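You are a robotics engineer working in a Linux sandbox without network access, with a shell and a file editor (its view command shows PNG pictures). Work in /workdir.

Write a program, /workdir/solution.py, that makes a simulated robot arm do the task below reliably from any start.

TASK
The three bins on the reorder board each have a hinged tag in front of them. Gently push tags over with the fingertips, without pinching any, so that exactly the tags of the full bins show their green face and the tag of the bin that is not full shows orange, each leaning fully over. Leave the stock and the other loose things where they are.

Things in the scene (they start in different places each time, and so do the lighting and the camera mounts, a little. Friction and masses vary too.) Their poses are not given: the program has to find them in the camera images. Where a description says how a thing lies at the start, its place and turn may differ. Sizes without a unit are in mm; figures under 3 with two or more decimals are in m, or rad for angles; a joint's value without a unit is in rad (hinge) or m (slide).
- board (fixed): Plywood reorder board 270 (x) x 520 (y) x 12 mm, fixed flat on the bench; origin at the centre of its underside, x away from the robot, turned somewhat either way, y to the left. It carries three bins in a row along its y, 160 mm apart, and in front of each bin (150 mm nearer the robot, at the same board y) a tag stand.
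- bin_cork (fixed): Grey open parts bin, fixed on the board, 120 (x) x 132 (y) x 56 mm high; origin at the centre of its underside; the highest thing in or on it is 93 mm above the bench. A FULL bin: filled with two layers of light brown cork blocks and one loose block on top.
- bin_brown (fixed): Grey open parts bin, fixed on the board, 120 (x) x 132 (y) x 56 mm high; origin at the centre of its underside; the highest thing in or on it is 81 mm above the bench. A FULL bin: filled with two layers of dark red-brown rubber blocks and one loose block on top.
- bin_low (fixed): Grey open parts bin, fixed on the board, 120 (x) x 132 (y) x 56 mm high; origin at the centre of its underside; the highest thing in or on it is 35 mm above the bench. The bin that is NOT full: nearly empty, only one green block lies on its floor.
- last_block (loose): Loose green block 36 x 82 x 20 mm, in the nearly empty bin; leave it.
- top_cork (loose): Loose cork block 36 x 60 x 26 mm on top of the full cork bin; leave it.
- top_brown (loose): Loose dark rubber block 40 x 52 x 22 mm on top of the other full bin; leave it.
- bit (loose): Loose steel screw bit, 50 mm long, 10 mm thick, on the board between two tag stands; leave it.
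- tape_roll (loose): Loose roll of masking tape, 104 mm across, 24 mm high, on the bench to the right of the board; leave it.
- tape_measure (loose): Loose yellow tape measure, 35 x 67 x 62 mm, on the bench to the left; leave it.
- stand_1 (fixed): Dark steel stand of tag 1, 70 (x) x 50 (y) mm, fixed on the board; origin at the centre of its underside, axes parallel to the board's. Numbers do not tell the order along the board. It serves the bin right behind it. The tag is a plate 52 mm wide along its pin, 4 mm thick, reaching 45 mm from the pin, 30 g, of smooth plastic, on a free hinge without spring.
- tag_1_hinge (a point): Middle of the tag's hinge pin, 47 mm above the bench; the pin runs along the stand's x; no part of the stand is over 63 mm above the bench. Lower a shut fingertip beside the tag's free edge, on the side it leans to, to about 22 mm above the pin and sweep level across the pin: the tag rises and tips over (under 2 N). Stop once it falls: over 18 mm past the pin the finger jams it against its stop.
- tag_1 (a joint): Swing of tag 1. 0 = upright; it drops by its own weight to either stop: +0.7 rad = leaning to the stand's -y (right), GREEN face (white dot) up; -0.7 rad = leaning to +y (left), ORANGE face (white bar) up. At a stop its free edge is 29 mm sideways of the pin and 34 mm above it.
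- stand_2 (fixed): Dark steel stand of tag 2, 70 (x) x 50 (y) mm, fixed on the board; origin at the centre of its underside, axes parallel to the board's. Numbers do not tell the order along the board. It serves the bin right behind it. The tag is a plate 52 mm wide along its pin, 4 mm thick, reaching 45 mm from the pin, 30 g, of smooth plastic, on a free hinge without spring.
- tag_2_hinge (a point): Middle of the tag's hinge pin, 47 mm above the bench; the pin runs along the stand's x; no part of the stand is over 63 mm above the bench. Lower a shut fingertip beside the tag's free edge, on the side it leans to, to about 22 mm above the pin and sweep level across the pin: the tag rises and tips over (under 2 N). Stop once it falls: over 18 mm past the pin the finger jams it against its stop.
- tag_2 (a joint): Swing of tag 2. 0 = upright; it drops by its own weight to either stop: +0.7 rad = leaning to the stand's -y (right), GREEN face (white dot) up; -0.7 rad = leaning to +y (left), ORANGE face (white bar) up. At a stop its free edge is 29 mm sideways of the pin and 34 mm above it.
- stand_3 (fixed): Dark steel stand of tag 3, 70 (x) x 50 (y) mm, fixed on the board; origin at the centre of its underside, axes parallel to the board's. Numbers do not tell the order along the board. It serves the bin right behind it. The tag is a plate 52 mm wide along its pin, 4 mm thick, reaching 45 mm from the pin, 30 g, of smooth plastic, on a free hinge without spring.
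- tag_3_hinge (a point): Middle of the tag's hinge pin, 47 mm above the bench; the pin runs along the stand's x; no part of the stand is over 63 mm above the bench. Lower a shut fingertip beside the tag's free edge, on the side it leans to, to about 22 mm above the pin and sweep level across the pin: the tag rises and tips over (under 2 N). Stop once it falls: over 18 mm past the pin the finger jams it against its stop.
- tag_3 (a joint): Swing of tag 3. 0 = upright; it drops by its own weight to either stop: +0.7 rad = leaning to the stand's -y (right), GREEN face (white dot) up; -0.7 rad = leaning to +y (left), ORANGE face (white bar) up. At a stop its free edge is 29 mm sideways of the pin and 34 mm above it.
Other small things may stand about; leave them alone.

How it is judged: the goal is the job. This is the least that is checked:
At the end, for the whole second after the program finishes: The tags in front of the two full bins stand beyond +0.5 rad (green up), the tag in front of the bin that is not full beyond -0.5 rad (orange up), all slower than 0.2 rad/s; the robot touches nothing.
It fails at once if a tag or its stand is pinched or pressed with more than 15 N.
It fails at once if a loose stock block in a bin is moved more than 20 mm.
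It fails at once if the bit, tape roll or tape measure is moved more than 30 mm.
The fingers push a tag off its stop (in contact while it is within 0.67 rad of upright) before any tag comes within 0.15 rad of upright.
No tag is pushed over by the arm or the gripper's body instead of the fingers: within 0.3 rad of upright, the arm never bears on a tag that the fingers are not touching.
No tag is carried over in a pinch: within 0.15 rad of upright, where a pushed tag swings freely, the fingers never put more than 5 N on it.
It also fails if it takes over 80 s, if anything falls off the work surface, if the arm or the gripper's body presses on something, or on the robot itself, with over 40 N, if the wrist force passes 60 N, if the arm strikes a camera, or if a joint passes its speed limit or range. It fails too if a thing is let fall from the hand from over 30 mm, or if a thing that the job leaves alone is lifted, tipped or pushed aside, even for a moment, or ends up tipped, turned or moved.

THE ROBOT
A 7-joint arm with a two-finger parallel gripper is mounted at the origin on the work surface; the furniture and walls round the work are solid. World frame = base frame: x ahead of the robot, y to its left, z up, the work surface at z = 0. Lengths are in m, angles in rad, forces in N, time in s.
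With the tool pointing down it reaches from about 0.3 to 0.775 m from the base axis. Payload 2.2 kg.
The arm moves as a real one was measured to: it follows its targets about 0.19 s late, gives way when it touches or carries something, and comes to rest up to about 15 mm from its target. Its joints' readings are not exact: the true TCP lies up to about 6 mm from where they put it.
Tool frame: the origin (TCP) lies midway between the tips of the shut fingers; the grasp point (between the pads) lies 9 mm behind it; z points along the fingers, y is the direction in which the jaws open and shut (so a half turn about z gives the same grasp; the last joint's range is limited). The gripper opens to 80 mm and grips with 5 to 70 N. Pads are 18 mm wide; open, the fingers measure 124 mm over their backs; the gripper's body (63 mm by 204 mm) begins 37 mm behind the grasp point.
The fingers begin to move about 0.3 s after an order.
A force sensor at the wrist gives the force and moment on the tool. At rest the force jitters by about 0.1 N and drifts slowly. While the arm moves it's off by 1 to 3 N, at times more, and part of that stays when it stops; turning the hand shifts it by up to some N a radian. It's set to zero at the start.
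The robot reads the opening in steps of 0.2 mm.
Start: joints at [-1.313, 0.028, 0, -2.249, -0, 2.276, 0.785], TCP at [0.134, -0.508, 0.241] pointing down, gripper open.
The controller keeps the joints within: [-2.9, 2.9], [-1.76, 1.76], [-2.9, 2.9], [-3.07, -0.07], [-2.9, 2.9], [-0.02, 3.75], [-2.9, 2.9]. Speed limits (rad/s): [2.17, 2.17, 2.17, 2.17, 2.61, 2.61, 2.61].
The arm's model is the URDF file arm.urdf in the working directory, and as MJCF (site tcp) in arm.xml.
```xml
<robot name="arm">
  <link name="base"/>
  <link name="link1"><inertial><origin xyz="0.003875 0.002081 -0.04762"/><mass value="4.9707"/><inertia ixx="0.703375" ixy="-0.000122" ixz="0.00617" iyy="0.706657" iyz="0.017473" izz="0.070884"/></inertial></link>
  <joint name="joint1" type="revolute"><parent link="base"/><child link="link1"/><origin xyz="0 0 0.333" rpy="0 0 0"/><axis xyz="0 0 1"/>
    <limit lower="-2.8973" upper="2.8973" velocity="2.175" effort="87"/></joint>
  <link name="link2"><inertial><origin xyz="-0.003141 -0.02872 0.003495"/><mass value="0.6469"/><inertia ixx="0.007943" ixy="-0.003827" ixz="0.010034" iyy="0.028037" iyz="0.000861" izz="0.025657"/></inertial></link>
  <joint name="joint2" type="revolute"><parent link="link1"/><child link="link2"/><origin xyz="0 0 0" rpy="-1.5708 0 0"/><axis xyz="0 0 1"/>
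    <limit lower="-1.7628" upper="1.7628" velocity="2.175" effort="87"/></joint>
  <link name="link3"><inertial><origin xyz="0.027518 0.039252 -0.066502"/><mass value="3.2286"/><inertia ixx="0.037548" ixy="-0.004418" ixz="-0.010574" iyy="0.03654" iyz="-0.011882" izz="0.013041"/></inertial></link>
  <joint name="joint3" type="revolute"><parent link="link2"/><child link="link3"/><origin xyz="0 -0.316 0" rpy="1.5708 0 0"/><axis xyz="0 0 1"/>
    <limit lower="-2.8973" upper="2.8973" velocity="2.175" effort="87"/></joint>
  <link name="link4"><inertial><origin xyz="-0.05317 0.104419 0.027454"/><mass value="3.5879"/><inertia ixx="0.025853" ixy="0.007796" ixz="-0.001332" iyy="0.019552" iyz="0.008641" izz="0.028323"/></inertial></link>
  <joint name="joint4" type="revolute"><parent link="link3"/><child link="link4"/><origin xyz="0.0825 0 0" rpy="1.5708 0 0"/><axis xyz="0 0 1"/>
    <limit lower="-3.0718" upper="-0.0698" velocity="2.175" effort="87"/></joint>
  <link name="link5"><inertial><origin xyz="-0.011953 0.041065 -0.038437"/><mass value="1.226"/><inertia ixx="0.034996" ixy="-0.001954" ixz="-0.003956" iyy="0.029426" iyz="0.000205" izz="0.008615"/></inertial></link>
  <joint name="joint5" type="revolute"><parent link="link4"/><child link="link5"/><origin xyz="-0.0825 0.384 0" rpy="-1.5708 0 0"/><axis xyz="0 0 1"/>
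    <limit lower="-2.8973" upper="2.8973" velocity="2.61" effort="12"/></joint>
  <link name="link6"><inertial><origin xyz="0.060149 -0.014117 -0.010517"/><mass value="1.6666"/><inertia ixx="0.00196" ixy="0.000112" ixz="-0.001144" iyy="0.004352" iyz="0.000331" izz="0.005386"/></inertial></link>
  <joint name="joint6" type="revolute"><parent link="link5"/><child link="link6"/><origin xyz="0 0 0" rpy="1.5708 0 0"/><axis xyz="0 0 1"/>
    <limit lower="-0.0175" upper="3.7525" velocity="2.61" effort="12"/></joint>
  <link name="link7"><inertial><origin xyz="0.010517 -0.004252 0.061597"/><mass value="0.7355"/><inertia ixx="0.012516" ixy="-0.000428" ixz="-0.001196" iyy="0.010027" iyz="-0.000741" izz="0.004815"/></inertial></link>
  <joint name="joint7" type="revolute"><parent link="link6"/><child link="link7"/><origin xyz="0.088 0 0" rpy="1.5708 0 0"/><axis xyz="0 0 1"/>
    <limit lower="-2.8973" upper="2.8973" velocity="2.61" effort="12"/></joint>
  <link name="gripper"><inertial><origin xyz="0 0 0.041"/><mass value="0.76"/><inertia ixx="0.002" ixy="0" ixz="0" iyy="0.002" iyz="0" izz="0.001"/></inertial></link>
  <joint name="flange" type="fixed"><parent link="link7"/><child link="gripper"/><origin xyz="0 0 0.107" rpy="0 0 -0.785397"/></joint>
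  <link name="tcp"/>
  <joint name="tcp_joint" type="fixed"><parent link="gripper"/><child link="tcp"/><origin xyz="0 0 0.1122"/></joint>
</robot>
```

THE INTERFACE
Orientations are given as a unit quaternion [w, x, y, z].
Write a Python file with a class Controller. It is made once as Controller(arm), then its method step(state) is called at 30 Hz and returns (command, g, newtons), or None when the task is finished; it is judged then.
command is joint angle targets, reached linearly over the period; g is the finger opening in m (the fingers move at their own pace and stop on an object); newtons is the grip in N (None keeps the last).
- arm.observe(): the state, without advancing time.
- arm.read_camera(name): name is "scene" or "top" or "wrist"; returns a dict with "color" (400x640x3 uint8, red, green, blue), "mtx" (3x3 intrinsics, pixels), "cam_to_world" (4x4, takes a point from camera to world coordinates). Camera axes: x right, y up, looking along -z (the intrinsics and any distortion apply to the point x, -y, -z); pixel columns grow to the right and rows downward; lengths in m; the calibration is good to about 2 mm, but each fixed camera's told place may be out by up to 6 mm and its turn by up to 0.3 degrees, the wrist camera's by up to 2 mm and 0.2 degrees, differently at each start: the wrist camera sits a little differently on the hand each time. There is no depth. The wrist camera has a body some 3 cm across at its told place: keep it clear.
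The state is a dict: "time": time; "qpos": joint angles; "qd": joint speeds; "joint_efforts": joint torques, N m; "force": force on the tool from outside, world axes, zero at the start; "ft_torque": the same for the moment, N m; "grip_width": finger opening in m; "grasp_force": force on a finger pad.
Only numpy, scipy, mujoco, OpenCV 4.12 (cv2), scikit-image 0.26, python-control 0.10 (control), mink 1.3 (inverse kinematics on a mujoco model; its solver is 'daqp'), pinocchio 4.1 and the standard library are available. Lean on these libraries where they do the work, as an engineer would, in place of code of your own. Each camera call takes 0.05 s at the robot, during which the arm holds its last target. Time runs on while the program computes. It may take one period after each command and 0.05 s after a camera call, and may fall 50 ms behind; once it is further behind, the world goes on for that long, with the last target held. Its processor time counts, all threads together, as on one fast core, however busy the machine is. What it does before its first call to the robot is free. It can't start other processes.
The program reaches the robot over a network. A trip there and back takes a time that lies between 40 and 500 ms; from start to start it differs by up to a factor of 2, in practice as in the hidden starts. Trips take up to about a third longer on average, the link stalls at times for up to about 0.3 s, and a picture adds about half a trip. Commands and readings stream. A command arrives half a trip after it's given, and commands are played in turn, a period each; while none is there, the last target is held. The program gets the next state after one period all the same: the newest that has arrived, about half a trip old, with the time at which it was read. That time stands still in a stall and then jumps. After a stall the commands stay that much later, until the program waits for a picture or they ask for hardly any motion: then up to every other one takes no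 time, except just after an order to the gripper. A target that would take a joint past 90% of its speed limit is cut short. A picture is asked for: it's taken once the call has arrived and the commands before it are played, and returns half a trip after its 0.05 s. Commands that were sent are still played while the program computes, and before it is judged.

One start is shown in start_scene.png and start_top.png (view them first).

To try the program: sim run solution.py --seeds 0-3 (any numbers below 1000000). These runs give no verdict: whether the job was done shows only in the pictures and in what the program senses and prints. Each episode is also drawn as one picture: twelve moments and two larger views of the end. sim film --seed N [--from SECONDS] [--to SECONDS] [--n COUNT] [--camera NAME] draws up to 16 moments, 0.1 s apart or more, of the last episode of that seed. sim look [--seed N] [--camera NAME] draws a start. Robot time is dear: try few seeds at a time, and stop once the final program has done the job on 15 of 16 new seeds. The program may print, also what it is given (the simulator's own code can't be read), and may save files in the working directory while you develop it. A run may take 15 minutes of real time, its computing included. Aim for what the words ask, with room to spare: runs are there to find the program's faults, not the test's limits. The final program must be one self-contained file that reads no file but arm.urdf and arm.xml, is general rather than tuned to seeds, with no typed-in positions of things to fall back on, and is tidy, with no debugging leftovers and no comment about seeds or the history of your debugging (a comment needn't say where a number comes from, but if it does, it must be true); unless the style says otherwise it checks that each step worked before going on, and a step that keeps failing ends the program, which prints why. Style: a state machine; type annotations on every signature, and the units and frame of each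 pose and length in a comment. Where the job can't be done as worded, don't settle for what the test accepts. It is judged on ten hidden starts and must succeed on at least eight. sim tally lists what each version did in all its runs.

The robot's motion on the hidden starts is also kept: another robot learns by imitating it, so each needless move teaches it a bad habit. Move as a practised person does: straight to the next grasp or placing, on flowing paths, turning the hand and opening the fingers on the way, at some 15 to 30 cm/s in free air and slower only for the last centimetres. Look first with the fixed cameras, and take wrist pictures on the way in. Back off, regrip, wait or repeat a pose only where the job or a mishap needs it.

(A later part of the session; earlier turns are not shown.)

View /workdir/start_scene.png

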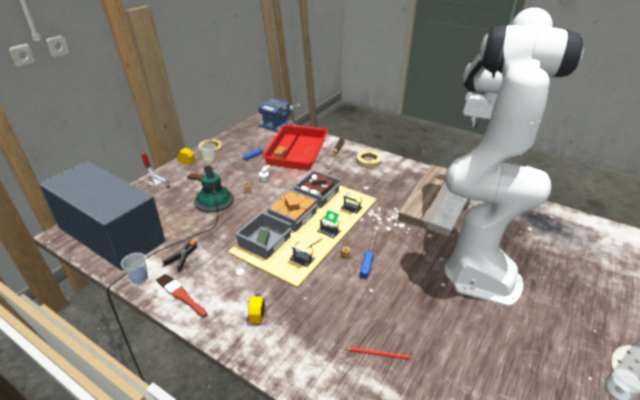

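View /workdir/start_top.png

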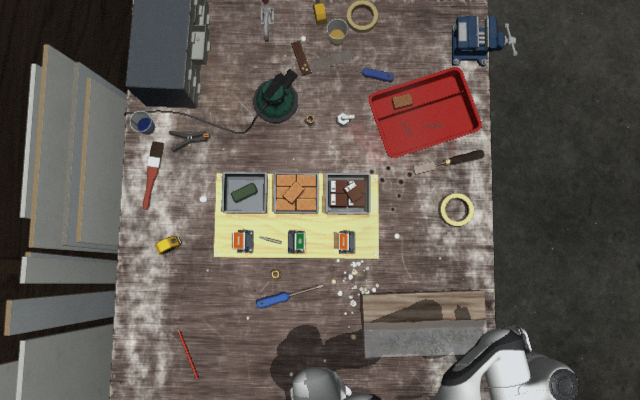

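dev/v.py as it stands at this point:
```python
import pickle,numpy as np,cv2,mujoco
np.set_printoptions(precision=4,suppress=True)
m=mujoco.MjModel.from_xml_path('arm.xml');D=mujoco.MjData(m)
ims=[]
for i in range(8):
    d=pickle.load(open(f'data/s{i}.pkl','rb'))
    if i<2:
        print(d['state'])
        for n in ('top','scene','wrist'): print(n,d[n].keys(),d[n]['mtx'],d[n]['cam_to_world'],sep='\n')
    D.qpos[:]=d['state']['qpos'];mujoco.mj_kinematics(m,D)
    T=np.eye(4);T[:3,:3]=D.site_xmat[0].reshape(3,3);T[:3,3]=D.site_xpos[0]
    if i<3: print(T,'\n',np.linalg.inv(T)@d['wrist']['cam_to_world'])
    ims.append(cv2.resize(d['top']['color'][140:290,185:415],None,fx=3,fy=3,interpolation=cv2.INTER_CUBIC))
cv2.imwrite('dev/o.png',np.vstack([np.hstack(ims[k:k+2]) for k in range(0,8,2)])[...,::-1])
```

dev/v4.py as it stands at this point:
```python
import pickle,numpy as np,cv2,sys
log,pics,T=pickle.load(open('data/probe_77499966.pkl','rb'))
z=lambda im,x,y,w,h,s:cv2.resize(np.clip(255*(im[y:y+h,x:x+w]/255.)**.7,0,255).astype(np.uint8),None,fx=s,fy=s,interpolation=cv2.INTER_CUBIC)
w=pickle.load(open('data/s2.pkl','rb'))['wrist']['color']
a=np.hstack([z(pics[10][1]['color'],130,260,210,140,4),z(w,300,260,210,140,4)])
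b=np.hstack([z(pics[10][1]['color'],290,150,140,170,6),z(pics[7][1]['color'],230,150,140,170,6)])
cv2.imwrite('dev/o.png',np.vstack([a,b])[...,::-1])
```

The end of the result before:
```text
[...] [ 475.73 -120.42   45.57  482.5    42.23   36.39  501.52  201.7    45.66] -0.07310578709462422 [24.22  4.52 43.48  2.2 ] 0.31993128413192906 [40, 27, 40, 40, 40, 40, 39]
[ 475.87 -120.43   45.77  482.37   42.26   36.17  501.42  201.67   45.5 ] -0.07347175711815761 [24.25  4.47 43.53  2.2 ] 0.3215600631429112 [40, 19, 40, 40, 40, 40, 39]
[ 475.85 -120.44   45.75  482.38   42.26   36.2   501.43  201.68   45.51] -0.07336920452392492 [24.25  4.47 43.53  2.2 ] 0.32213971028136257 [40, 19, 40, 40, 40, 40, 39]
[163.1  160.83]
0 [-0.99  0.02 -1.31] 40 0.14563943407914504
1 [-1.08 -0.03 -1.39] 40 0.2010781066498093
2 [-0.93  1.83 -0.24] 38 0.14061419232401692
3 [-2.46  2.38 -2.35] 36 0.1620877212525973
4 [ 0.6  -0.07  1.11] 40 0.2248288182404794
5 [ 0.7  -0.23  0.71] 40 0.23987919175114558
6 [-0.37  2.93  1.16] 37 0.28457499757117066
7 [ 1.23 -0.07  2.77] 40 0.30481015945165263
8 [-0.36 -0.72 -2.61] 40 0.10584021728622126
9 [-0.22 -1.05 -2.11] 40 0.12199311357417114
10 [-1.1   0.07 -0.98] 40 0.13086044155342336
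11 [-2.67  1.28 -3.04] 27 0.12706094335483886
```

```bash
cd /workdir; cat > dev/cal2.py <<'E'
exec(open('dev/cal.py').read().split("ey=T[2]")[0])
ey=T[2][0]-T[0][0];yaw=-.073
L=[t[1] for t in T]
def cr(x,k):
    g=x[4:8] if L[k]>0 else x[8:12];ey=np.array([-np.sin(x[3]),np.cos(x[3]),0])
    return corners(x[:3]+(k-1)*.16*ey,x[3],L[k],g)
x=np.r_[.4885,.041,.046,yaw,.024,.005,.043,.0022,.023,.005,.043,.0022]
use=[(0,0),(1,0),(2,0),(4,1),(5,1),(7,1),(8,2),(9,2),(10,2),(5,0),(4,0),(3,0),(11,2)]
for it,w in enumerate((8,5,4,4)):
    Es=[edges(pics[i][1],proj(pics[i][1],cr(x,k)),L[k],w) for i,k in use]
    def res(x): return np.concatenate([dist(proj(pics[i][1],cr(x,k)),E) for (i,k),E in zip(use,Es)]+[[(x[7]-.0024)*1e4,(x[11]-.0024)*1e4,(x[6]+x[5]-.048)*3e3]])
    r=least_squares(res,x,loss='cauchy',f_scale=.5,x_scale=.001);x=r.x;print(x*1e3,np.median(abs(r.fun)),[len(e) for e in Es])
ims=[]
for (i,k),E in zip(use,Es):
    c=pics[i][1];uv=proj(c,cr(x,k));d=dist(uv,E);print(i,k,np.array([np.median(d[E[:,0]==j]) for j in range(4)]))
    o=(uv.mean(0)-[45,65]).astype(int);im=cv2.resize((255*(c['color'][o[1]:o[1]+130,o[0]:o[0]+90]/255)**.7).astype(np.uint8),None,fx=5,fy=5,interpolation=cv2.INTER_CUBIC)
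    cv2.polylines(im,[((uv-o+.5)*5).astype(np.int32)],True,(0,0,255))
    for e in E: cv2.circle(im,tuple(((e[1:]-o+.5)*5).astype(int)),2,(255,0,255))
    ims.append(im)
cv2.imwrite('dev/o.png',np.vstack([np.hstack([ims[j] for j in js]) for js in ((1,2,11,9),(4,5,7,8))])[...,::-1])
E
python dev/cal2.py
```

View /workdir/dev/o.png

```text
[488.44  41.27  46.03 -86.5   24.12   4.63  43.39   2.4   22.69   4.56  42.71   1.1 ] 0.6392090432092725 [40, 40, 38, 39, 40, 40, 40, 40, 40, 39, 39, 39, 26]
[488.46  41.29  46.06 -86.53  24.1    4.52  43.49   2.4   22.68   4.5   42.85   1.08] 0.5426345096539618 [40, 35, 37, 39, 40, 39, 40, 40, 39, 30, 33, 35, 25]
[488.49  41.36  46.14 -86.53  24.08   4.42  43.59   2.4   22.65   4.34  43.13   1.02] 0.3498815858465142 [20, 20, 37, 36, 32, 25, 40, 40, 27, 20, 21, 33, 18]
[488.55  41.41  46.3  -86.5   24.06   4.33  43.68   2.4   22.64   4.27  43.16   0.92] 0.3578487670669317 [20, 20, 37, 34, 32, 25, 40, 40, 29, 19, 20, 30, 18]
0 0 [0.2   nan 0.51  nan]
1 0 [0.05  nan 0.66  nan]
2 0 [ 1.04 -1.08 -0.06  0.5 ]
4 1 [-0.04  0.02 -0.09  2.13]
5 1 [-0.35 -0.14  0.13  2.24]
7 1 [ 1.46   nan -2.15 -0.09]
8 2 [ 0.03  0.07 -0.48 -0.76]
9 2 [-0.01 -0.16 -0.2  -0.37]
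10 2 [-0.37  1.7  -0.3  -1.96]
5 0 [0.05  nan 1.91  nan]
4 0 [ 0.07 -2.28  1.77   nan]
3 0 [-0.01 -2.57  0.11  0.36]
11 2 [-1.57  0.81 -0.91 -2.18]
numpy/_core/fromnumeric.py:3860: RuntimeWarning: Mean of empty slice.
  return _methods._mean(a, axis=axis, dtype=dtype,
numpy/_core/_methods.py:144: RuntimeWarning: invalid value encountered in scalar divide
  ret = ret.dtype.type(ret / rcount)
```

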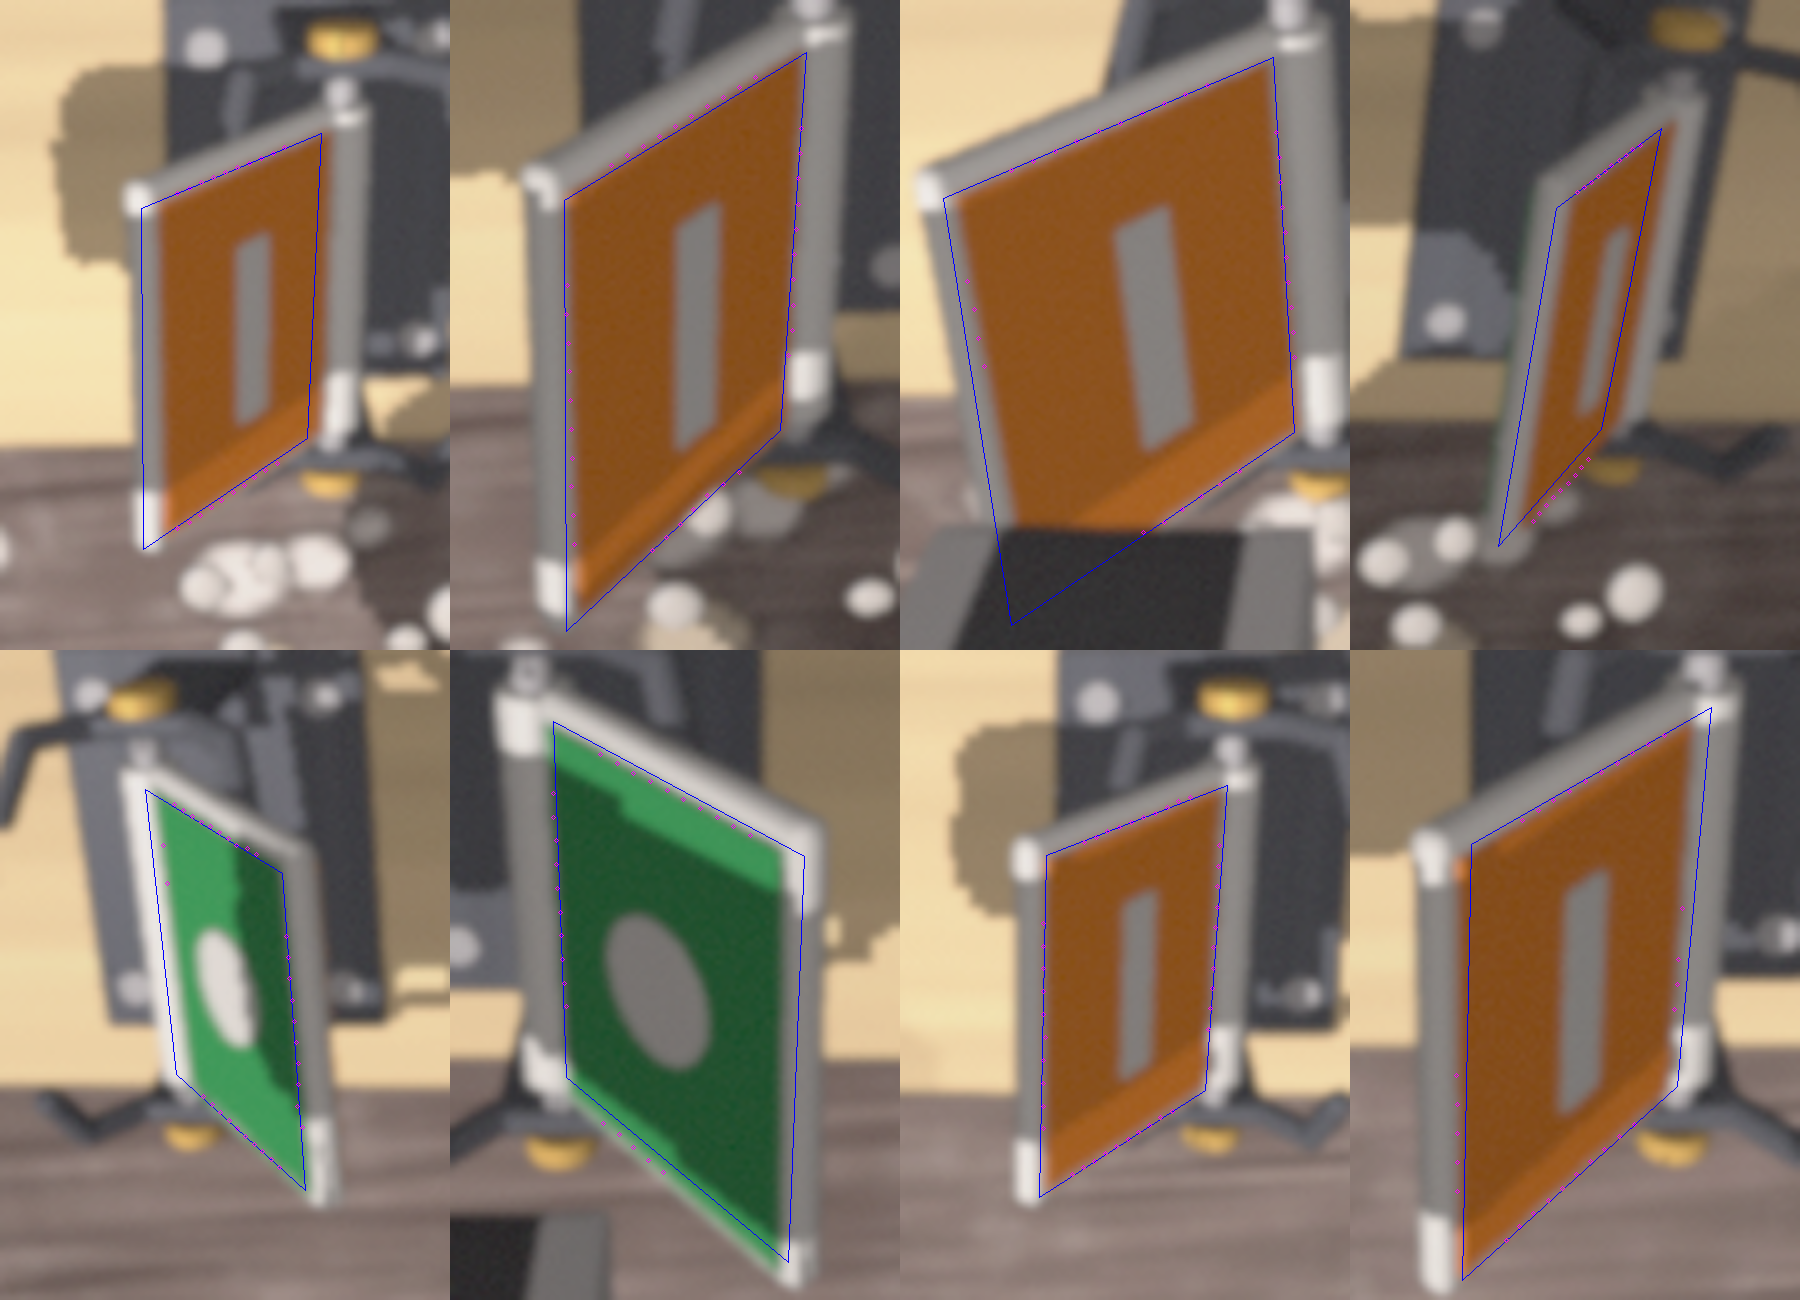

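```bash
cd /workdir; cat > dev/cal3.py <<'E'
exec(open('dev/cal.py').read().split("ey=T[2]")[0])
yaw=-.08;L=[t[1] for t in T];H=np.array([[.476,-.119,.046],[.4885,.0413,.046],[.5015,.2015,.046]])
g=np.array([.0235,.005,.043,.0022]);ims=[]
ex=np.array([np.cos(yaw),np.sin(yaw),0])
for i,k in ((1,0),(2,0),(10,2),(5,1),(7,1),(8,1)):
    c=pics[i][1];h=H[k]
    for w in (10,8,4,4):
        E=edges(c,proj(c,corners(h,yaw,L[k],g)),L[k],w)
        r=least_squares(lambda x:dist(proj(c,corners(np.r_[x,.046],yaw,L[k],g)),E),h[:2],loss='cauchy',f_scale=1,x_scale=.001);h=np.r_[r.x,.046]
    C=corners(h,yaw,L[k],g);u=(C[1]-C[0])/np.linalg.norm(C[1]-C[0]);o=(C[0]+C[3])/2-u*.005
    X,R=np.meshgrid(np.arange(.036,-.036,-.0001),np.arange(-.008,.052,.0001),indexing='ij')
    uv=proj(c,o+X[...,None]*ex+R[...,None]*u).astype(np.float32);im=cv2.remap(c['color'],uv[...,0],uv[...,1],cv2.INTER_CUBIC);im=(255*(im/255)**.7).astype(np.uint8)
    for x in (-26,-23,23,26): im[360-x*10,::4]=(0,0,255)
    for r_ in (0,5,42,45): im[::4,80+r_*10]=(0,0,255)
    ims.append(im);print(h*1e3)
cv2.imwrite('dev/o.png',np.vstack([np.hstack(ims[:3]),np.hstack(ims[3:])])[...,::-1])
E
python dev/cal3.py
```

View /workdir/dev/o.png

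```text
[ 475.67 -120.42   46.  ]
[ 475.7  -118.59   46.  ]
[501.52 201.82  46.  ]
[487.2   38.94  46.  ]
[487.66  41.17  46.  ]
[490.28  36.67  46.  ]
```

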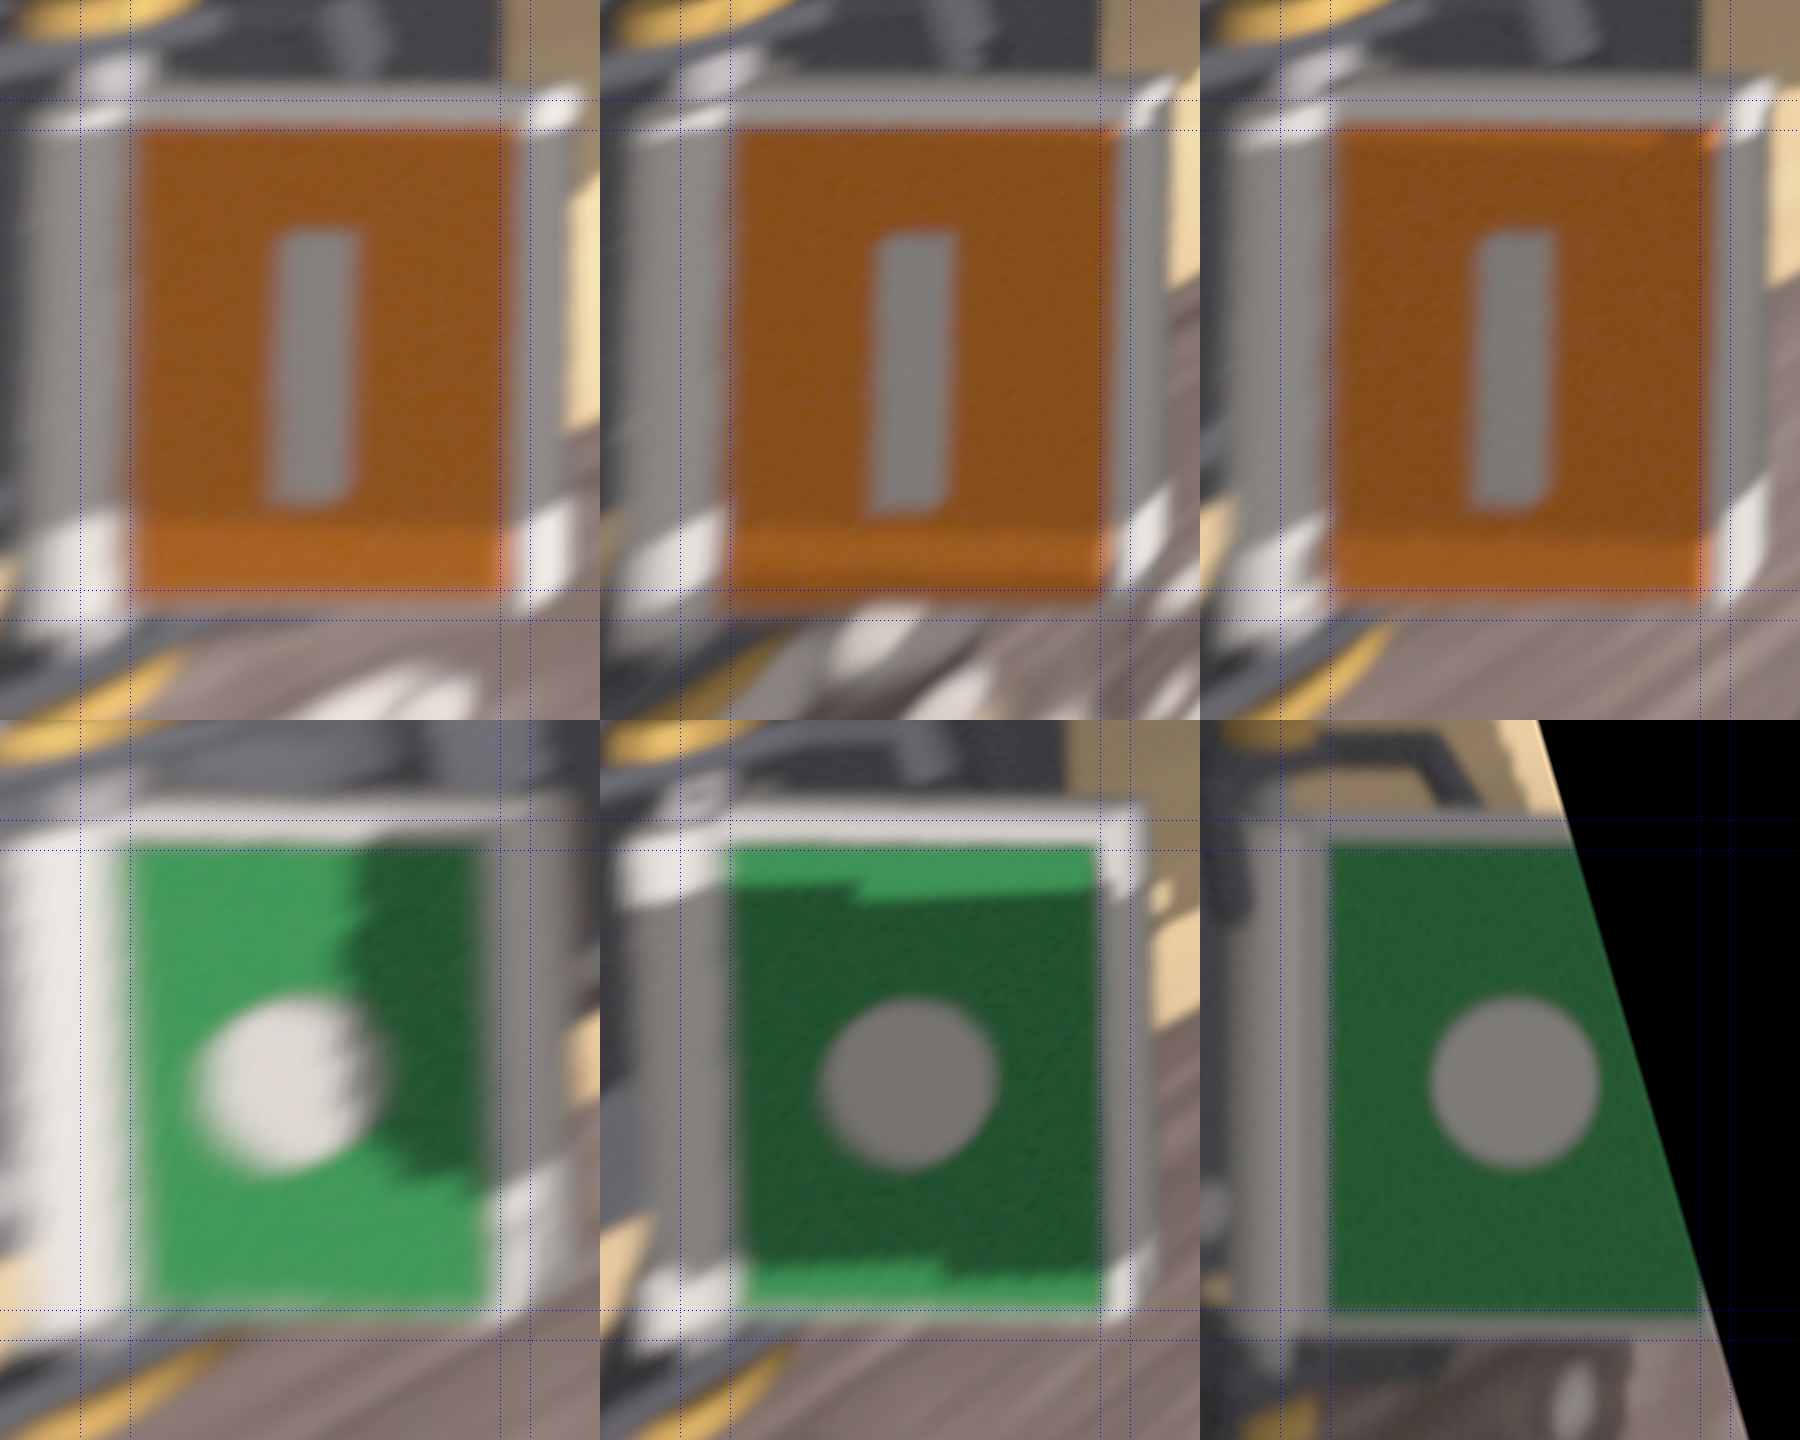

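```bash
cd /workdir; cat > solution.py <<'E'
"""Set the reorder tags: green in front of the full bins, orange in front of the low one.

The top camera finds the tags and tells which bin is low. A wrist picture on the way in
places the row of tags as the hand sees it. Each wrong tag is pushed over with the back of
the shut fingers, and a wrist picture checks it before the hand goes on.

Lengths are in m, angles in rad, forces in N and times in s. Frames:
  world  the robot's base: x ahead, y left, z up, the bench at z = 0
  tag    origin in the middle of a tag's pin, axes parallel to the board's
         (x along the pin towards the bin, y left, z up)
"""
from __future__ import annotations

import itertools
from collections import deque
from dataclasses import dataclass, replace
from enum import Enum, auto
from typing import Any, Callable

import cv2
import mink
import mujoco
import numpy as np
from numpy.typing import NDArray
from scipy.ndimage import convolve1d

Array = NDArray[np.float64]
State = dict[str, Any]

PERIOD = 1 / 30  # s

# The board.
TAG_PITCH = 0.160  # m between tags, along tag y
PIN_HEIGHT = 0.047  # m, world z
STOP_ANGLE = 0.7  # rad from upright
FACE_HALF_WIDTH = 0.0235  # m, coloured face, along the pin
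FACE_SPAN = (0.005, 0.042)  # m, coloured face, from the pin towards the free edge
FACE_OFFSET = 0.0022  # m from the plate's mid-plane to its face
FACE_HEIGHT = 0.066  # m, world z of the middle of a leaning tag's face
BIN_CENTRE = np.array([0.150, 0.0, 0.010])  # m, tag frame, about the level of the stock
BIN_SAMPLE_REACH = 0.038  # m each way from BIN_CENTRE, along tag x and y

# Limits on what is accepted from a picture.
ROW_TOLERANCE = 0.010  # m, horizontal, of a pin from its place in an even row
SEARCH_RADIUS = 0.030  # m, horizontal, of a pin from where it was expected
TOP_OVERLAP = 0.35  # intersection over union of the seen and the modelled face
WRIST_OVERLAP = 0.65
STOCK_REDNESS = 0.18  # (red - green) / red above which a pixel is cork or rubber
FULL_SHARE = 0.30  # share of stock pixels above which a bin is full

# TCP places in the tag frame, m. SIDE is along y, towards the side the tag leans to.
VIEW_BACK, VIEW_SIDE, VIEW_HEIGHT = 0.020, 0.045, 0.095  # VIEW_BACK is along -x
ENTRY_SIDE, ENTRY_HEIGHT = 0.058, 0.022  # lowered beside the free edge
TOUCH_SIDE = 0.044  # the finger's back, 14 mm from the TCP, meets the free edge
UPRIGHT_SIDE, UPRIGHT_HEIGHT = 0.016, 0.030  # the tag stands upright
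CLEAR_HEIGHT = 0.075  # over the tags, the fingers out of the wrist camera's way
RETRY_TRIM = 0.003  # m along z, by which a failed push is raised or lowered

CRUISE_SPEED = 0.27  # m/s
LOWER_SPEED = 0.18  # m/s
PUSH_SPEED = 0.08  # m/s
ACCELERATION = 0.65  # m/s^2, along and across the path
PATH_STEP = 0.0005  # m along the path

GRIP_FORCE = 10.0  # N
SHUT_WIDTH = 0.003  # m between the pads, below which the fingers count as shut
ARRIVAL_TOLERANCE = 0.025  # m from the TCP to its target
BUMP_FORCE = 7.0  # N, change of the wrist force that breaks off a push
RETRY_PAUSE = 0.3  # s before a failed check is made again
MAX_CHECKS = 4
MAX_PUSHES = 3

# The arm's compliance and friction, estimated from its joint torques in free air.
JOINT_STIFFNESS = np.diag([58.0, 44.0, 48.0, 22.0, 30.0, 22.0, 12.0])  # N m/rad
TOOL_STIFFNESS = np.diag([300.0] * 3 + [11.5] * 3)  # N/m and N m/rad at the TCP
JOINT_FRICTION = np.array([0.6, 0.9, 0.0, 0.55, 0.0, 0.68, 0.3])  # N m; joints 3, 5 stay put
HAND_LOAD = 2.4  # N along world -z that the arm's controller does not hold up
FRICTION_TRAVEL = 0.002  # rad of joint motion over which friction builds up
LEAD_SMOOTHING = 0.35  # share of a change in the compensation taken up per period


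class Face(Enum):
    """The face a tag shows; the value is the sign of tag y on the side it leans to."""

    GREEN = -1
    ORANGE = 1


# OpenCV hue, saturation and value bounds.
FACE_COLOURS = {
    Face.GREEN: ((45, 100, 25), (90, 255, 255)),
    Face.ORANGE: ((4, 160, 40), (16, 255, 255)),
}


def yaw_matrix(yaw: float) -> Array:
    """Rotation by yaw (rad) about z."""
    return mink.SO3.from_z_radians(yaw).as_matrix()


@dataclass(frozen=True)
class Row:
    """The row of tags. Slots 0, 1 and 2 run along the board's y, from right to left."""

    centre: Array  # m, world, the middle tag's pin
    yaw: float  # rad, the board's turn about world z

    def to_world(self, slot: int, points: Array | tuple[float, float, float]) -> Array:
        """World places (m) of points given in a slot's tag frame (m)."""
        offset = np.array([0.0, (slot - 1) * TAG_PITCH, 0.0])
        return self.centre + (np.asarray(points) + offset) @ yaw_matrix(self.yaw).T


def face_corners(face: Face) -> Array:
    """Corners (m, tag frame) of the upper face of a tag that lies on its stop."""
    sin, cos = np.sin(STOP_ANGLE), np.cos(STOP_ANGLE)
    outward = np.array([0.0, face.value * sin, cos])
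    lift = FACE_OFFSET * np.array([0.0, -face.value * cos, sin])
    along = np.array([FACE_HALF_WIDTH, 0.0, 0.0])
    inner, outer = (lift + reach * outward for reach in FACE_SPAN)
    return np.array([inner + along, outer + along, outer - along, inner - along])


def centroid(polygon: Array) -> Array:
    """Centre of area of a polygon, in pixels."""
    moments = cv2.moments(polygon.astype(np.float32))
    return np.array([moments["m10"], moments["m01"]]) / moments["m00"]


def overlap(first: Array, second: Array) -> float:
    """Intersection over union of two convex polygons, in pixels."""
    a, b = first.astype(np.float32), second.astype(np.float32)
    shared, _ = cv2.intersectConvexConvex(a, b)
    return shared / (cv2.contourArea(a) + cv2.contourArea(b) - shared)


class Picture:
    """A calibrated colour picture."""

    def __init__(self, shot: dict[str, Any]) -> None:
        self.rgb = np.ascontiguousarray(shot["color"])
        self.hsv = cv2.cvtColor(self.rgb, cv2.COLOR_RGB2HSV)
        pose = np.asarray(shot["cam_to_world"])
        self.origin = pose[:3, 3]  # m, world
        self.to_pixels = np.asarray(shot["mtx"]) @ np.diag([1.0, -1.0, -1.0]) @ pose[:3, :3].T

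    def project(self, points: Array) -> Array:
        """Pixels (column, row) of world points (m)."""
        rays = (points - self.origin) @ self.to_pixels.T
        return rays[:, :2] / rays[:, 2:]

    def cast(self, pixel: Array, height: float) -> Array:
        """The world point (m) seen in a pixel, given its world z (m)."""
        ray = np.linalg.solve(self.to_pixels, np.append(pixel, 1.0))
        return self.origin + ray * (height - self.origin[2]) / ray[2]

    def patches(self, face: Face) -> list[Array]:
        """Convex outlines, in pixels, of the patches that have a face's colour."""
        mask = cv2.inRange(self.hsv, *FACE_COLOURS[face])
        mask = cv2.morphologyEx(mask, cv2.MORPH_CLOSE, np.ones((3, 3), np.uint8))
        contours, _ = cv2.findContours(mask, cv2.RETR_EXTERNAL, cv2.CHAIN_APPROX_SIMPLE)
        hulls = (cv2.convexHull(contour) for contour in contours)
        return [hull[:, 0].astype(float) for hull in hulls if cv2.contourArea(hull) > 20]

    def fit_tag(self, patch: Array, face: Face, yaw: float) -> tuple[Array, float]:
        """The pin (m, world) of a tag turned by yaw (rad) whose face best covers a patch,
        and how well it covers it."""
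        corners = face_corners(face) @ yaw_matrix(yaw).T  # m from the pin, world axes
        seen = self.cast(centroid(patch), FACE_HEIGHT)
        pin = np.append((seen - corners.mean(axis=0))[:2], PIN_HEIGHT)
        pin += seen - self.cast(centroid(self.project(pin + corners)), FACE_HEIGHT)
        return pin, overlap(patch, self.project(pin + corners))


def row_through(pins: Array) -> tuple[Row, float]:
    """The even row through three pins (m, world, right to left) and its worst miss (m)."""
    span = pins[2] - pins[0]
    row = Row(pins.mean(axis=0), float(np.arctan2(-span[0], span[1])))
    misses = [np.linalg.norm(row.to_world(slot, (0, 0, 0)) - pins[slot]) for slot in range(3)]
    return row, float(max(misses))


def find_row(top: Picture) -> tuple[Row, list[Face]] | None:
    """The row of tags in a top picture and the face in each slot."""
    tags = []
    for face in Face:
        for patch in top.patches(face):
            pin, fit = top.fit_tag(patch, face, 0.0)
            if fit > TOP_OVERLAP:
                tags.append((pin, face, patch))
    tags.sort(key=lambda tag: tag[0][1])
    best, best_miss = None, ROW_TOLERANCE
    for trio in itertools.combinations(tags, 3):
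        rough, miss = row_through(np.array([pin for pin, _, _ in trio]))
        if miss > 2 * ROW_TOLERANCE:
            continue
        pins = np.array([top.fit_tag(patch, face, rough.yaw)[0] for _, face, patch in trio])
        row, miss = row_through(pins)
        if miss < best_miss:
            best, best_miss = (row, [face for _, face, _ in trio]), miss
    return best


def stock_share(top: Picture, row: Row, slot: int) -> float:
    """The share of a bin's inside that has the reddish colour of cork or rubber."""
    steps = np.linspace(-BIN_SAMPLE_REACH, BIN_SAMPLE_REACH, 20)
    grid = BIN_CENTRE + np.array(list(itertools.product(steps, steps, [0.0])))
    pixels = top.project(row.to_world(slot, grid)).astype(np.float32)
    red, green, _ = cv2.remap(top.rgb, pixels[None], None, cv2.INTER_NEAREST)[0].T.astype(float)
    return float(np.mean(red - green > STOCK_REDNESS * red))


def sight_tag(wrist: Picture, row: Row, slot: int) -> tuple[Row, Face] | None:
    """The row shifted onto a slot's tag in a wrist picture, and the face that tag shows.
    None unless the tag is seen lying on a stop."""
    expected = row.to_world(slot, (0, 0, 0))
    best, best_fit = None, WRIST_OVERLAP
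    for face in Face:
        for patch in wrist.patches(face):
            pin, fit = wrist.fit_tag(patch, face, row.yaw)
            if fit > best_fit and np.linalg.norm(pin - expected) < SEARCH_RADIUS:
                best, best_fit = (replace(row, centre=row.centre + pin - expected), face), fit
    return best


@dataclass(frozen=True)
class Waypoint:
    """A corner of a TCP path."""

    place: Array  # m, world
    speed: float  # m/s on the leg that leads here
    rounding: float = 0.0  # m along each leg over which the corner is rounded


def round_corners(start: Array, waypoints: list[Waypoint]) -> tuple[Array, Array]:
    """Points (m, world) of the rounded path from start, and the speed limit (m/s) at each."""
    points, limits = [start], [waypoints[0].speed]
    befores = [start] + [waypoint.place for waypoint in waypoints]
    for before, corner, after in zip(befores, waypoints, waypoints[1:]):
        legs = np.array([before, after.place]) - corner.place
        lengths = np.maximum(np.linalg.norm(legs, axis=1, keepdims=True), PATH_STEP)
        into, out_of = legs * np.minimum(corner.rounding / lengths, 0.5)
        for u in np.linspace(0.0, 1.0, 100):
            points.append(corner.place + (1 - u) ** 2 * into + u**2 * out_of)
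            limits.append(corner.speed if u < 0.5 else after.speed)
    return np.array(points + [waypoints[-1].place]), np.array(limits + [waypoints[-1].speed])


def plan_path(start: Array, waypoints: list[Waypoint]) -> Array:
    """TCP places (m, world), one a period, from rest at start to rest at the last waypoint."""
    points, limits = round_corners(start, waypoints)
    arc = np.append(0.0, np.cumsum(np.linalg.norm(np.diff(points, axis=0), axis=1)))
    if arc[-1] < 4 * PATH_STEP:
        return points[-1:]
    s, ds = np.linspace(0.0, arc[-1], int(arc[-1] / PATH_STEP), retstep=True)
    path = np.column_stack([np.interp(s, arc, axis) for axis in points.T])
    curvature = np.linalg.norm(np.gradient(np.gradient(path, ds, axis=0), ds, axis=0), axis=1)

    # The squared speed obeys the limits and the bends, and changes no faster than ACCELERATION.
    squared = np.minimum(np.interp(s, arc, limits) ** 2, ACCELERATION / (curvature + 1e-9))
    squared[[0, -1]] = 0.0
    gain = 2 * ACCELERATION * s
    squared = np.minimum.accumulate(squared - gain) + gain
    squared = np.minimum.accumulate((squared + gain)[::-1])[::-1] - gain
    speed = np.sqrt(np.maximum(squared, 0.0))

    times = np.append(0.0, np.cumsum(2 * ds / (speed[:-1] + speed[1:])))
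    ticks = np.arange(-PERIOD, times[-1] + 2 * PERIOD, PERIOD)
    places = np.column_stack([np.interp(ticks, times, axis) for axis in path.T])
    return convolve1d(places, np.array([1, 2, 3, 2, 1]) / 9, axis=0, mode="nearest")


class Hand:
    """Turns TCP targets, the tool pointing down, into joint commands. The commands lead the
    targets by as much as friction and the hand's weight would hold the soft arm back."""

    def __init__(self, qpos: Array) -> None:
        self.model = mujoco.MjModel.from_xml_path("arm.xml")
        self.target = mink.Configuration(self.model, qpos)
        self.measured = mink.Configuration(self.model, qpos)
        self.tool_task = mink.FrameTask("tcp", "site", position_cost=1.0, orientation_cost=0.5)
        self.elbow_task = mink.PostureTask(self.model, cost=[0, 0, 0.1, 0, 0, 0, 0])
        self.elbow_task.set_target(qpos)
        self.limits = [mink.ConfigurationLimit(self.model)]
        pose = self.target.get_transform_frame_to_world("tcp", "site")
        self.place = pose.translation()  # m, world, the TCP's target
        self.yaw = pose.rotation().compute_yaw_radians()  # rad, tool x about world z
        self.slip = np.zeros(7)  # -1 to 1, the way each joint last moved
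        self.lead = np.zeros(7)  # rad

    def locate(self, qpos: Array) -> Array:
        """The TCP (m, world) at the given joint readings (rad)."""
        self.measured.update(qpos)
        return self.measured.get_transform_frame_to_world("tcp", "site").translation()

    def command(self, place: Array, yaw: float) -> Array:
        """Joint command (rad) for the TCP at place (m, world), turned by yaw (rad) about z."""
        self.place, self.yaw = place, yaw
        down = mink.SO3.from_rpy_radians(np.pi, 0.0, yaw)
        self.tool_task.set_target(mink.SE3.from_rotation_and_translation(down, place))
        previous = self.target.q
        for _ in range(2):
            velocity = mink.solve_ik(self.target, [self.tool_task, self.elbow_task], PERIOD,
                                     "daqp", damping=1e-6, limits=self.limits)
            self.target.integrate_inplace(velocity, PERIOD)

        jacobian = np.zeros((6, 7))  # world axes
        mujoco.mj_jacSite(self.model, self.target.data, jacobian[:3], jacobian[3:],
                          self.model.site("tcp").id)
        self.slip = np.clip(self.slip + (self.target.q - previous) / FRICTION_TRAVEL, -1, 1)
        torque = JOINT_FRICTION * self.slip + HAND_LOAD * jacobian[2]
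        stiffness = JOINT_STIFFNESS + jacobian.T @ TOOL_STIFFNESS @ jacobian
        self.lead += LEAD_SMOOTHING * (np.linalg.solve(stiffness, torque) - self.lead)
        return self.target.q + self.lead


class Phase(Enum):
    SURVEY = auto()  # read the tags and the bins from above, set off for the first wrong tag
    INSPECT = auto()  # once over a tag, look at it: push it, or go on if it is right
    PUSH = auto()  # lower, sweep and lift, watching the wrist force
    DONE = auto()
    FAILED = auto()


class Controller:
    """State machine: SURVEY, then INSPECT and PUSH in turn until every tag is right."""

    def __init__(self, arm: Any) -> None:
        cv2.setNumThreads(1)
        self.arm = arm
        self.hand = Hand(np.asarray(arm.observe()["qpos"], dtype=float))
        self.phase = Phase.SURVEY
        self.handlers: dict[Phase, Callable[[State], Phase]] = {
            Phase.SURVEY: self.survey,
            Phase.INSPECT: self.inspect,
            Phase.PUSH: self.push,
        }
        self.path: deque[tuple[Array, float]] = deque()  # TCP place (m, world) and yaw (rad)
        self.row: Row | None = None
        self.jobs: deque[tuple[int, Face]] = deque()  # slot, and the face it must show
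        self.failed_checks = 0
        self.pushes = 0  # at the present tag
        self.trim = 0.0  # m along z, added to the height of a push
        self.bumped = False
        self.free_force = np.zeros(3)  # N, world, the wrist's reading before the push

    def step(self, state: State) -> tuple[Array, float, float] | None:
        """Run the state machine until it has a motion to play, and play one period of it."""
        while self.phase in self.handlers:
            self.phase = self.handlers[self.phase](state)
            if self.path:
                return self.hand.command(*self.path.popleft()), 0.0, GRIP_FORCE
        return None

    def survey(self, state: State) -> Phase:
        """Work out which tags are wrong and head for the nearest."""
        if self.path:
            return Phase.SURVEY
        top = Picture(self.arm.read_camera("top"))
        found = find_row(top)
        if found is None:
            return self.check_again("the top camera shows no row of three tags")
        self.row, faces = found
        full = [stock_share(top, self.row, slot) > FULL_SHARE for slot in range(3)]
        if sum(full) != 2:
            return self.check_again(f"{sum(full)} bins look full instead of two")
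        self.failed_checks = 0

        wanted = [Face.GREEN if is_full else Face.ORANGE for is_full in full]
        print("From right to left the tags show", *(face.name for face in faces),
              "and should show", *(face.name for face in wanted))
        wrong = [slot for slot in range(3) if faces[slot] is not wanted[slot]]
        if not wrong:
            return self.finish()
        distances = [np.linalg.norm(self.row.to_world(slot, (0, 0, 0)) - self.hand.place)
                     for slot in wrong]
        if distances[-1] < distances[0]:
            wrong.reverse()
        self.jobs.extend((slot, wanted[slot]) for slot in wrong)
        view = (-VIEW_BACK, faces[wrong[0]].value * VIEW_SIDE, VIEW_HEIGHT)
        self.move([Waypoint(self.row.to_world(wrong[0], view), CRUISE_SPEED)])
        return Phase.INSPECT

    def inspect(self, state: State) -> Phase:
        """Look at the tag under the hand, to aim at it or to check the push just made."""
        if self.path:
            return Phase.INSPECT
        slot, wanted = self.jobs[0]
        wrist = Picture(self.arm.read_camera("wrist"))
        state = self.arm.observe()
        if np.linalg.norm(self.hand.locate(state["qpos"]) - self.hand.place) > ARRIVAL_TOLERANCE:
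            return self.check_again("the arm does not reach its target")
        if state["grip_width"] > SHUT_WIDTH:
            return self.check_again("the fingers do not shut")
        sighting = sight_tag(wrist, self.row, slot)
        if sighting is None:
            return self.check_again(f"the tag in slot {slot} is not seen lying on a stop")
        self.failed_checks = 0
        self.row, face = sighting

        if face is wanted:
            print(f"The tag in slot {slot} now shows {face.name}.")
            self.jobs.popleft()
            self.pushes = 0
            if not self.jobs:
                return self.finish()
        elif self.pushes == MAX_PUSHES:
            return self.fail(f"the tag in slot {slot} still shows {face.name} "
                             f"after {MAX_PUSHES} pushes")
        elif self.pushes:
            print(f"The tag in slot {slot} still shows {face.name}; pushing again.")
            self.trim += RETRY_TRIM if self.bumped else -RETRY_TRIM
        self.pushes += 1
        self.bumped = False
        self.free_force = np.array(state["force"])
        self.move(self.push_waypoints(*self.jobs[0]))
        return Phase.PUSH

    def push(self, state: State) -> Phase:
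        """Play the push, and lift the hand clear if it bumps into something."""
        if np.linalg.norm(state["force"] - self.free_force) > BUMP_FORCE:
            print("The fingers bumped into something; lifting clear.")
            self.bumped = True
            over_pin = self.row.to_world(self.jobs[0][0], (0, 0, CLEAR_HEIGHT))
            clear = np.append(self.hand.locate(state["qpos"])[:2], over_pin[2])
            self.move([Waypoint(clear, LOWER_SPEED, 0.010), Waypoint(over_pin, CRUISE_SPEED)])
            return Phase.INSPECT
        return Phase.PUSH if len(self.path) > 1 else Phase.INSPECT

    def push_waypoints(self, slot: int, wanted: Face) -> list[Waypoint]:
        """Down beside the free edge, across to the pin and up. The fingertip rises with the
        edge, so it hardly rubs on the tag and ends well clear of the fallen plate."""
        lean = -wanted.value
        stroke = [  # side and height (m, tag frame), speed (m/s), rounding (m)
            (ENTRY_SIDE, CLEAR_HEIGHT, CRUISE_SPEED, 0.040),
            (ENTRY_SIDE, ENTRY_HEIGHT + self.trim, LOWER_SPEED, 0.010),
            (TOUCH_SIDE, ENTRY_HEIGHT + self.trim, PUSH_SPEED, 0.005),
            (UPRIGHT_SIDE, UPRIGHT_HEIGHT + self.trim, PUSH_SPEED, 0.005),
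            (0.0, UPRIGHT_HEIGHT + self.trim, PUSH_SPEED, 0.008),
            (0.0, CLEAR_HEIGHT, CRUISE_SPEED, 0.0),
        ]
        return [Waypoint(self.row.to_world(slot, (0.0, lean * side, height)), speed, rounding)
                for side, height, speed, rounding in stroke]

    def move(self, waypoints: list[Waypoint]) -> None:
        """Replace the path with one through the waypoints, squaring the hand to the board."""
        places = plan_path(self.hand.place, waypoints)
        travelled = np.cumsum(np.linalg.norm(np.diff(places, axis=0, prepend=places[:1]), axis=1))
        yaws = np.interp(travelled, [0.0, travelled[-1]], [self.hand.yaw, self.row.yaw])
        self.path = deque(zip(places, yaws))

    def check_again(self, problem: str) -> Phase:
        """Hold still and repeat the present phase, or give up if it keeps failing."""
        self.failed_checks += 1
        if self.failed_checks == MAX_CHECKS:
            return self.fail(problem)
        print(f"Checking again: {problem}.")
        self.path = deque([(self.hand.place, self.hand.yaw)] * round(RETRY_PAUSE / PERIOD))
        return self.phase

    def finish(self) -> Phase:
        print("Done: every tag shows the right face.")
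        return Phase.DONE

    def fail(self, problem: str) -> Phase:
        print(f"Giving up: {problem}.")
        return Phase.FAILED
E
cat > dev/t1.py <<'E'
import sys,pickle,time;sys.path.insert(0,'.')
from solution import *
np.set_printoptions(precision=4,suppress=True,linewidth=150)
for i in range(8):
    d=pickle.load(open(f'data/s{i}.pkl','rb'));t=time.time();top=Picture(d['top']);row,faces=find_row(top);sh=[stock_share(top,row,s) for s in range(3)]
    print(i,row,[f.name for f in faces],sh,round(time.time()-t,3),[round(top.fit_tag(p,f,0)[1],2) for f in Face for p in top.patches(f)])
log,pics,T=pickle.load(open('data/probe_77499966.pkl','rb'))
row,_=find_row(Picture(pickle.load(open('data/s2.pkl','rb'))['top']))
for i,(n,c,o) in enumerate(pics):
    t=time.time();w=Picture(c);r=sight_tag(w,row,i//4);print(i,r,round(time.time()-t,3),[round(w.fit_tag(p,f,row.yaw)[1],2) for f in Face for p in w.patches(f)])
E
python dev/t1.py
```

```text
0 Row(centre=array([0.4813, 0.0693, 0.047 ]), yaw=-0.04220178304835877) ['ORANGE', 'GREEN', 'ORANGE'] [0.8, 1.0, 0.0] 0.008 [0.72, 0.1, 0.72, 0.83, 0.24]
1 Row(centre=array([0.4469, 0.0665, 0.047 ]), yaw=0.12267980762333996) ['GREEN', 'ORANGE', 'ORANGE'] [0.78, 0.0, 1.0] 0.003 [0.83, 0.1, 0.2, 0.81, 0.75, 0.35]
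2 Row(centre=array([0.4922, 0.0451, 0.047 ]), yaw=-0.07627645720037443) ['ORANGE', 'GREEN', 'ORANGE'] [0.7425, 0.0, 1.0] 0.003 [0.75, 0.1, 0.74, 0.77, 0.35]
3 Row(centre=array([0.5193, 0.0431, 0.047 ]), yaw=0.12406057149333646) ['ORANGE', 'ORANGE', 'GREEN'] [1.0, 0.0, 0.7775] 0.003 [0.72, 0.1, 0.77, 0.75, 0.22]
4 Row(centre=array([0.4549, 0.1407, 0.047 ]), yaw=-0.19000887533352054) ['GREEN', 'ORANGE', 'ORANGE'] [1.0, 0.0, 0.745] 0.003 [0.73, 0.1, 0.76, 0.8, 0.35]
5 Row(centre=array([0.4862, 0.0307, 0.047 ]), yaw=-0.09804693104728794) ['ORANGE', 'GREEN', 'ORANGE'] [0.795, 0.9975, 0.0] 0.003 [0.7, 0.1, 0.72, 0.78, 0.35]
6 Row(centre=array([0.4948, 0.0859, 0.047 ]), yaw=0.18654228722138308) ['ORANGE', 'GREEN', 'ORANGE'] [1.0, 0.0, 0.6825] 0.002 [0.75, 0.72, 0.71]
7 Row(centre=array([ 0.4279, -0.0072,  0.047 ]), yaw=0.007004748379693174) ['ORANGE', 'ORANGE', 'GREEN'] [1.0, 0.0, 0.7925] 0.003 [0.73, 0.1, 0.67, 0.62, 0.35]
0 (Row(centre=array([0.4882, 0.0396, 0.047 ]), yaw=-0.07627645720037443), <Face.ORANGE: 1>) 0.001 [0.21, 0.23, 0.96]
1 (Row(centre=array([0.4879, 0.0396, 0.047 ]), yaw=-0.07627645720037443), <Face.ORANGE: 1>) 0.001 [0.21, 0.22, 0.97]
2 (Row(centre=array([0.4879, 0.0413, 0.047 ]), yaw=-0.07627645720037443), <Face.ORANGE: 1>) 0.002 [0.01, 0.05, 0.98]
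3 (Row(centre=array([0.4886, 0.0404, 0.047 ]), yaw=-0.07627645720037443), <Face.ORANGE: 1>) 0.001 [0.18, 0.9]
4 (Row(centre=array([0.4881, 0.0391, 0.047 ]), yaw=-0.07627645720037443), <Face.GREEN: -1>) 0.001 [0.84, 0.01, 0.04, 0.96]
5 (Row(centre=array([0.4883, 0.039 , 0.047 ]), yaw=-0.07627645720037443), <Face.GREEN: -1>) 0.001 [0.85, 0.09, 0.96]
6 (Row(centre=array([0.4889, 0.0405, 0.047 ]), yaw=-0.07627645720037443), <Face.GREEN: -1>) 0.001 [0.8, 0.87]
7 (Row(centre=array([0.4884, 0.0411, 0.047 ]), yaw=-0.07627645720037443), <Face.GREEN: -1>) 0.001 [0.05, 0.91, 0.01]
8 (Row(centre=array([0.4904, 0.0419, 0.047 ]), yaw=-0.07627645720037443), <Face.ORANGE: 1>) 0.001 [0.73, 0.94]
9 (Row(centre=array([0.4907, 0.0413, 0.047 ]), yaw=-0.07627645720037443), <Face.ORANGE: 1>) 0.001 [0.63, 0.94]
10 (Row(centre=array([0.4895, 0.0427, 0.047 ]), yaw=-0.07627645720037443), <Face.ORANGE: 1>) 0.001 [0.07, 0.98]
11 (Row(centre=array([0.4939, 0.0406, 0.047 ]), yaw=-0.07627645720037443), <Face.ORANGE: 1>) 0.002 [0.45, 0.7]
```

```bash
cd /workdir; cat > dev/mklog.sh <<'E'
# usage: mklog.sh [extra.py] -> dev/logged.py = solution + recorder
cat solution.py dev/rec.py $1 > dev/logged.py
E
cat > dev/rec.py <<'E'


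import pickle
class _Arm:
    def __init__(s,a,c): s.a=a;s.c=c
    def observe(s): return s.a.observe()
    def read_camera(s,n):
        r=s.a.read_camera(n);s.c.pics.append((len(s.c.log),n,r));return r
_Base=Controller
class Controller(_Base):
    def __init__(s,arm):
        s.log=[];s.pics=[];super().__init__(_Arm(arm,s))
    def step(s,st):
        r=super().step(st)
        if r is None:
            name='/workdir/data/run_%d.pkl'%int(s.pics[0][2]['color'].sum());pickle.dump((s.log,s.pics),open(name,'wb'));print(name);return None
        s.log.append(dict(st,cmd=r[0].copy(),ref=s.hand.place.copy(),phase=s.phase.name,centre=s.row.centre if s.row else np.zeros(3),yaw=s.row.yaw if s.row else 0,slot=s.jobs[0][0] if s.jobs else 1));return r
E
sh dev/mklog.sh; sim run dev/logged.py --seeds 1-2
```

```text
seed 1: ran (7.46 s)
  peaks (forces smoothed over 0.04 s; joint_speed as a share of its limit): {'wrist_N': 1.32, 'joint_speed': 0.42}
  printed:
    From right to left the tags show GREEN ORANGE ORANGE and should show GREEN ORANGE GREEN
    The tag in slot 2 now shows GREEN.
    Done: every tag shows the right face.
    /workdir/data/run_78475186.pkl
seed 2: ran (11.78 s)
  peaks (forces smoothed over 0.04 s; joint_speed as a share of its limit): {'wrist_N': 1.45, 'joint_speed': 0.3}
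  printed:
    From right to left the tags show ORANGE GREEN ORANGE and should show GREEN ORANGE GREEN
    The tag in slot 0 now shows GREEN.
    The tag in slot 1 now shows ORANGE.
    The tag in slot 2 now shows GREEN.
    Done: every tag shows the right face.
    /workdir/data/run_77499966.pkl
seed 1 drawn, picture: /workdir/pics/film_11_1.png
seed 2 drawn, picture: /workdir/pics/film_11_2.png
2 run
```

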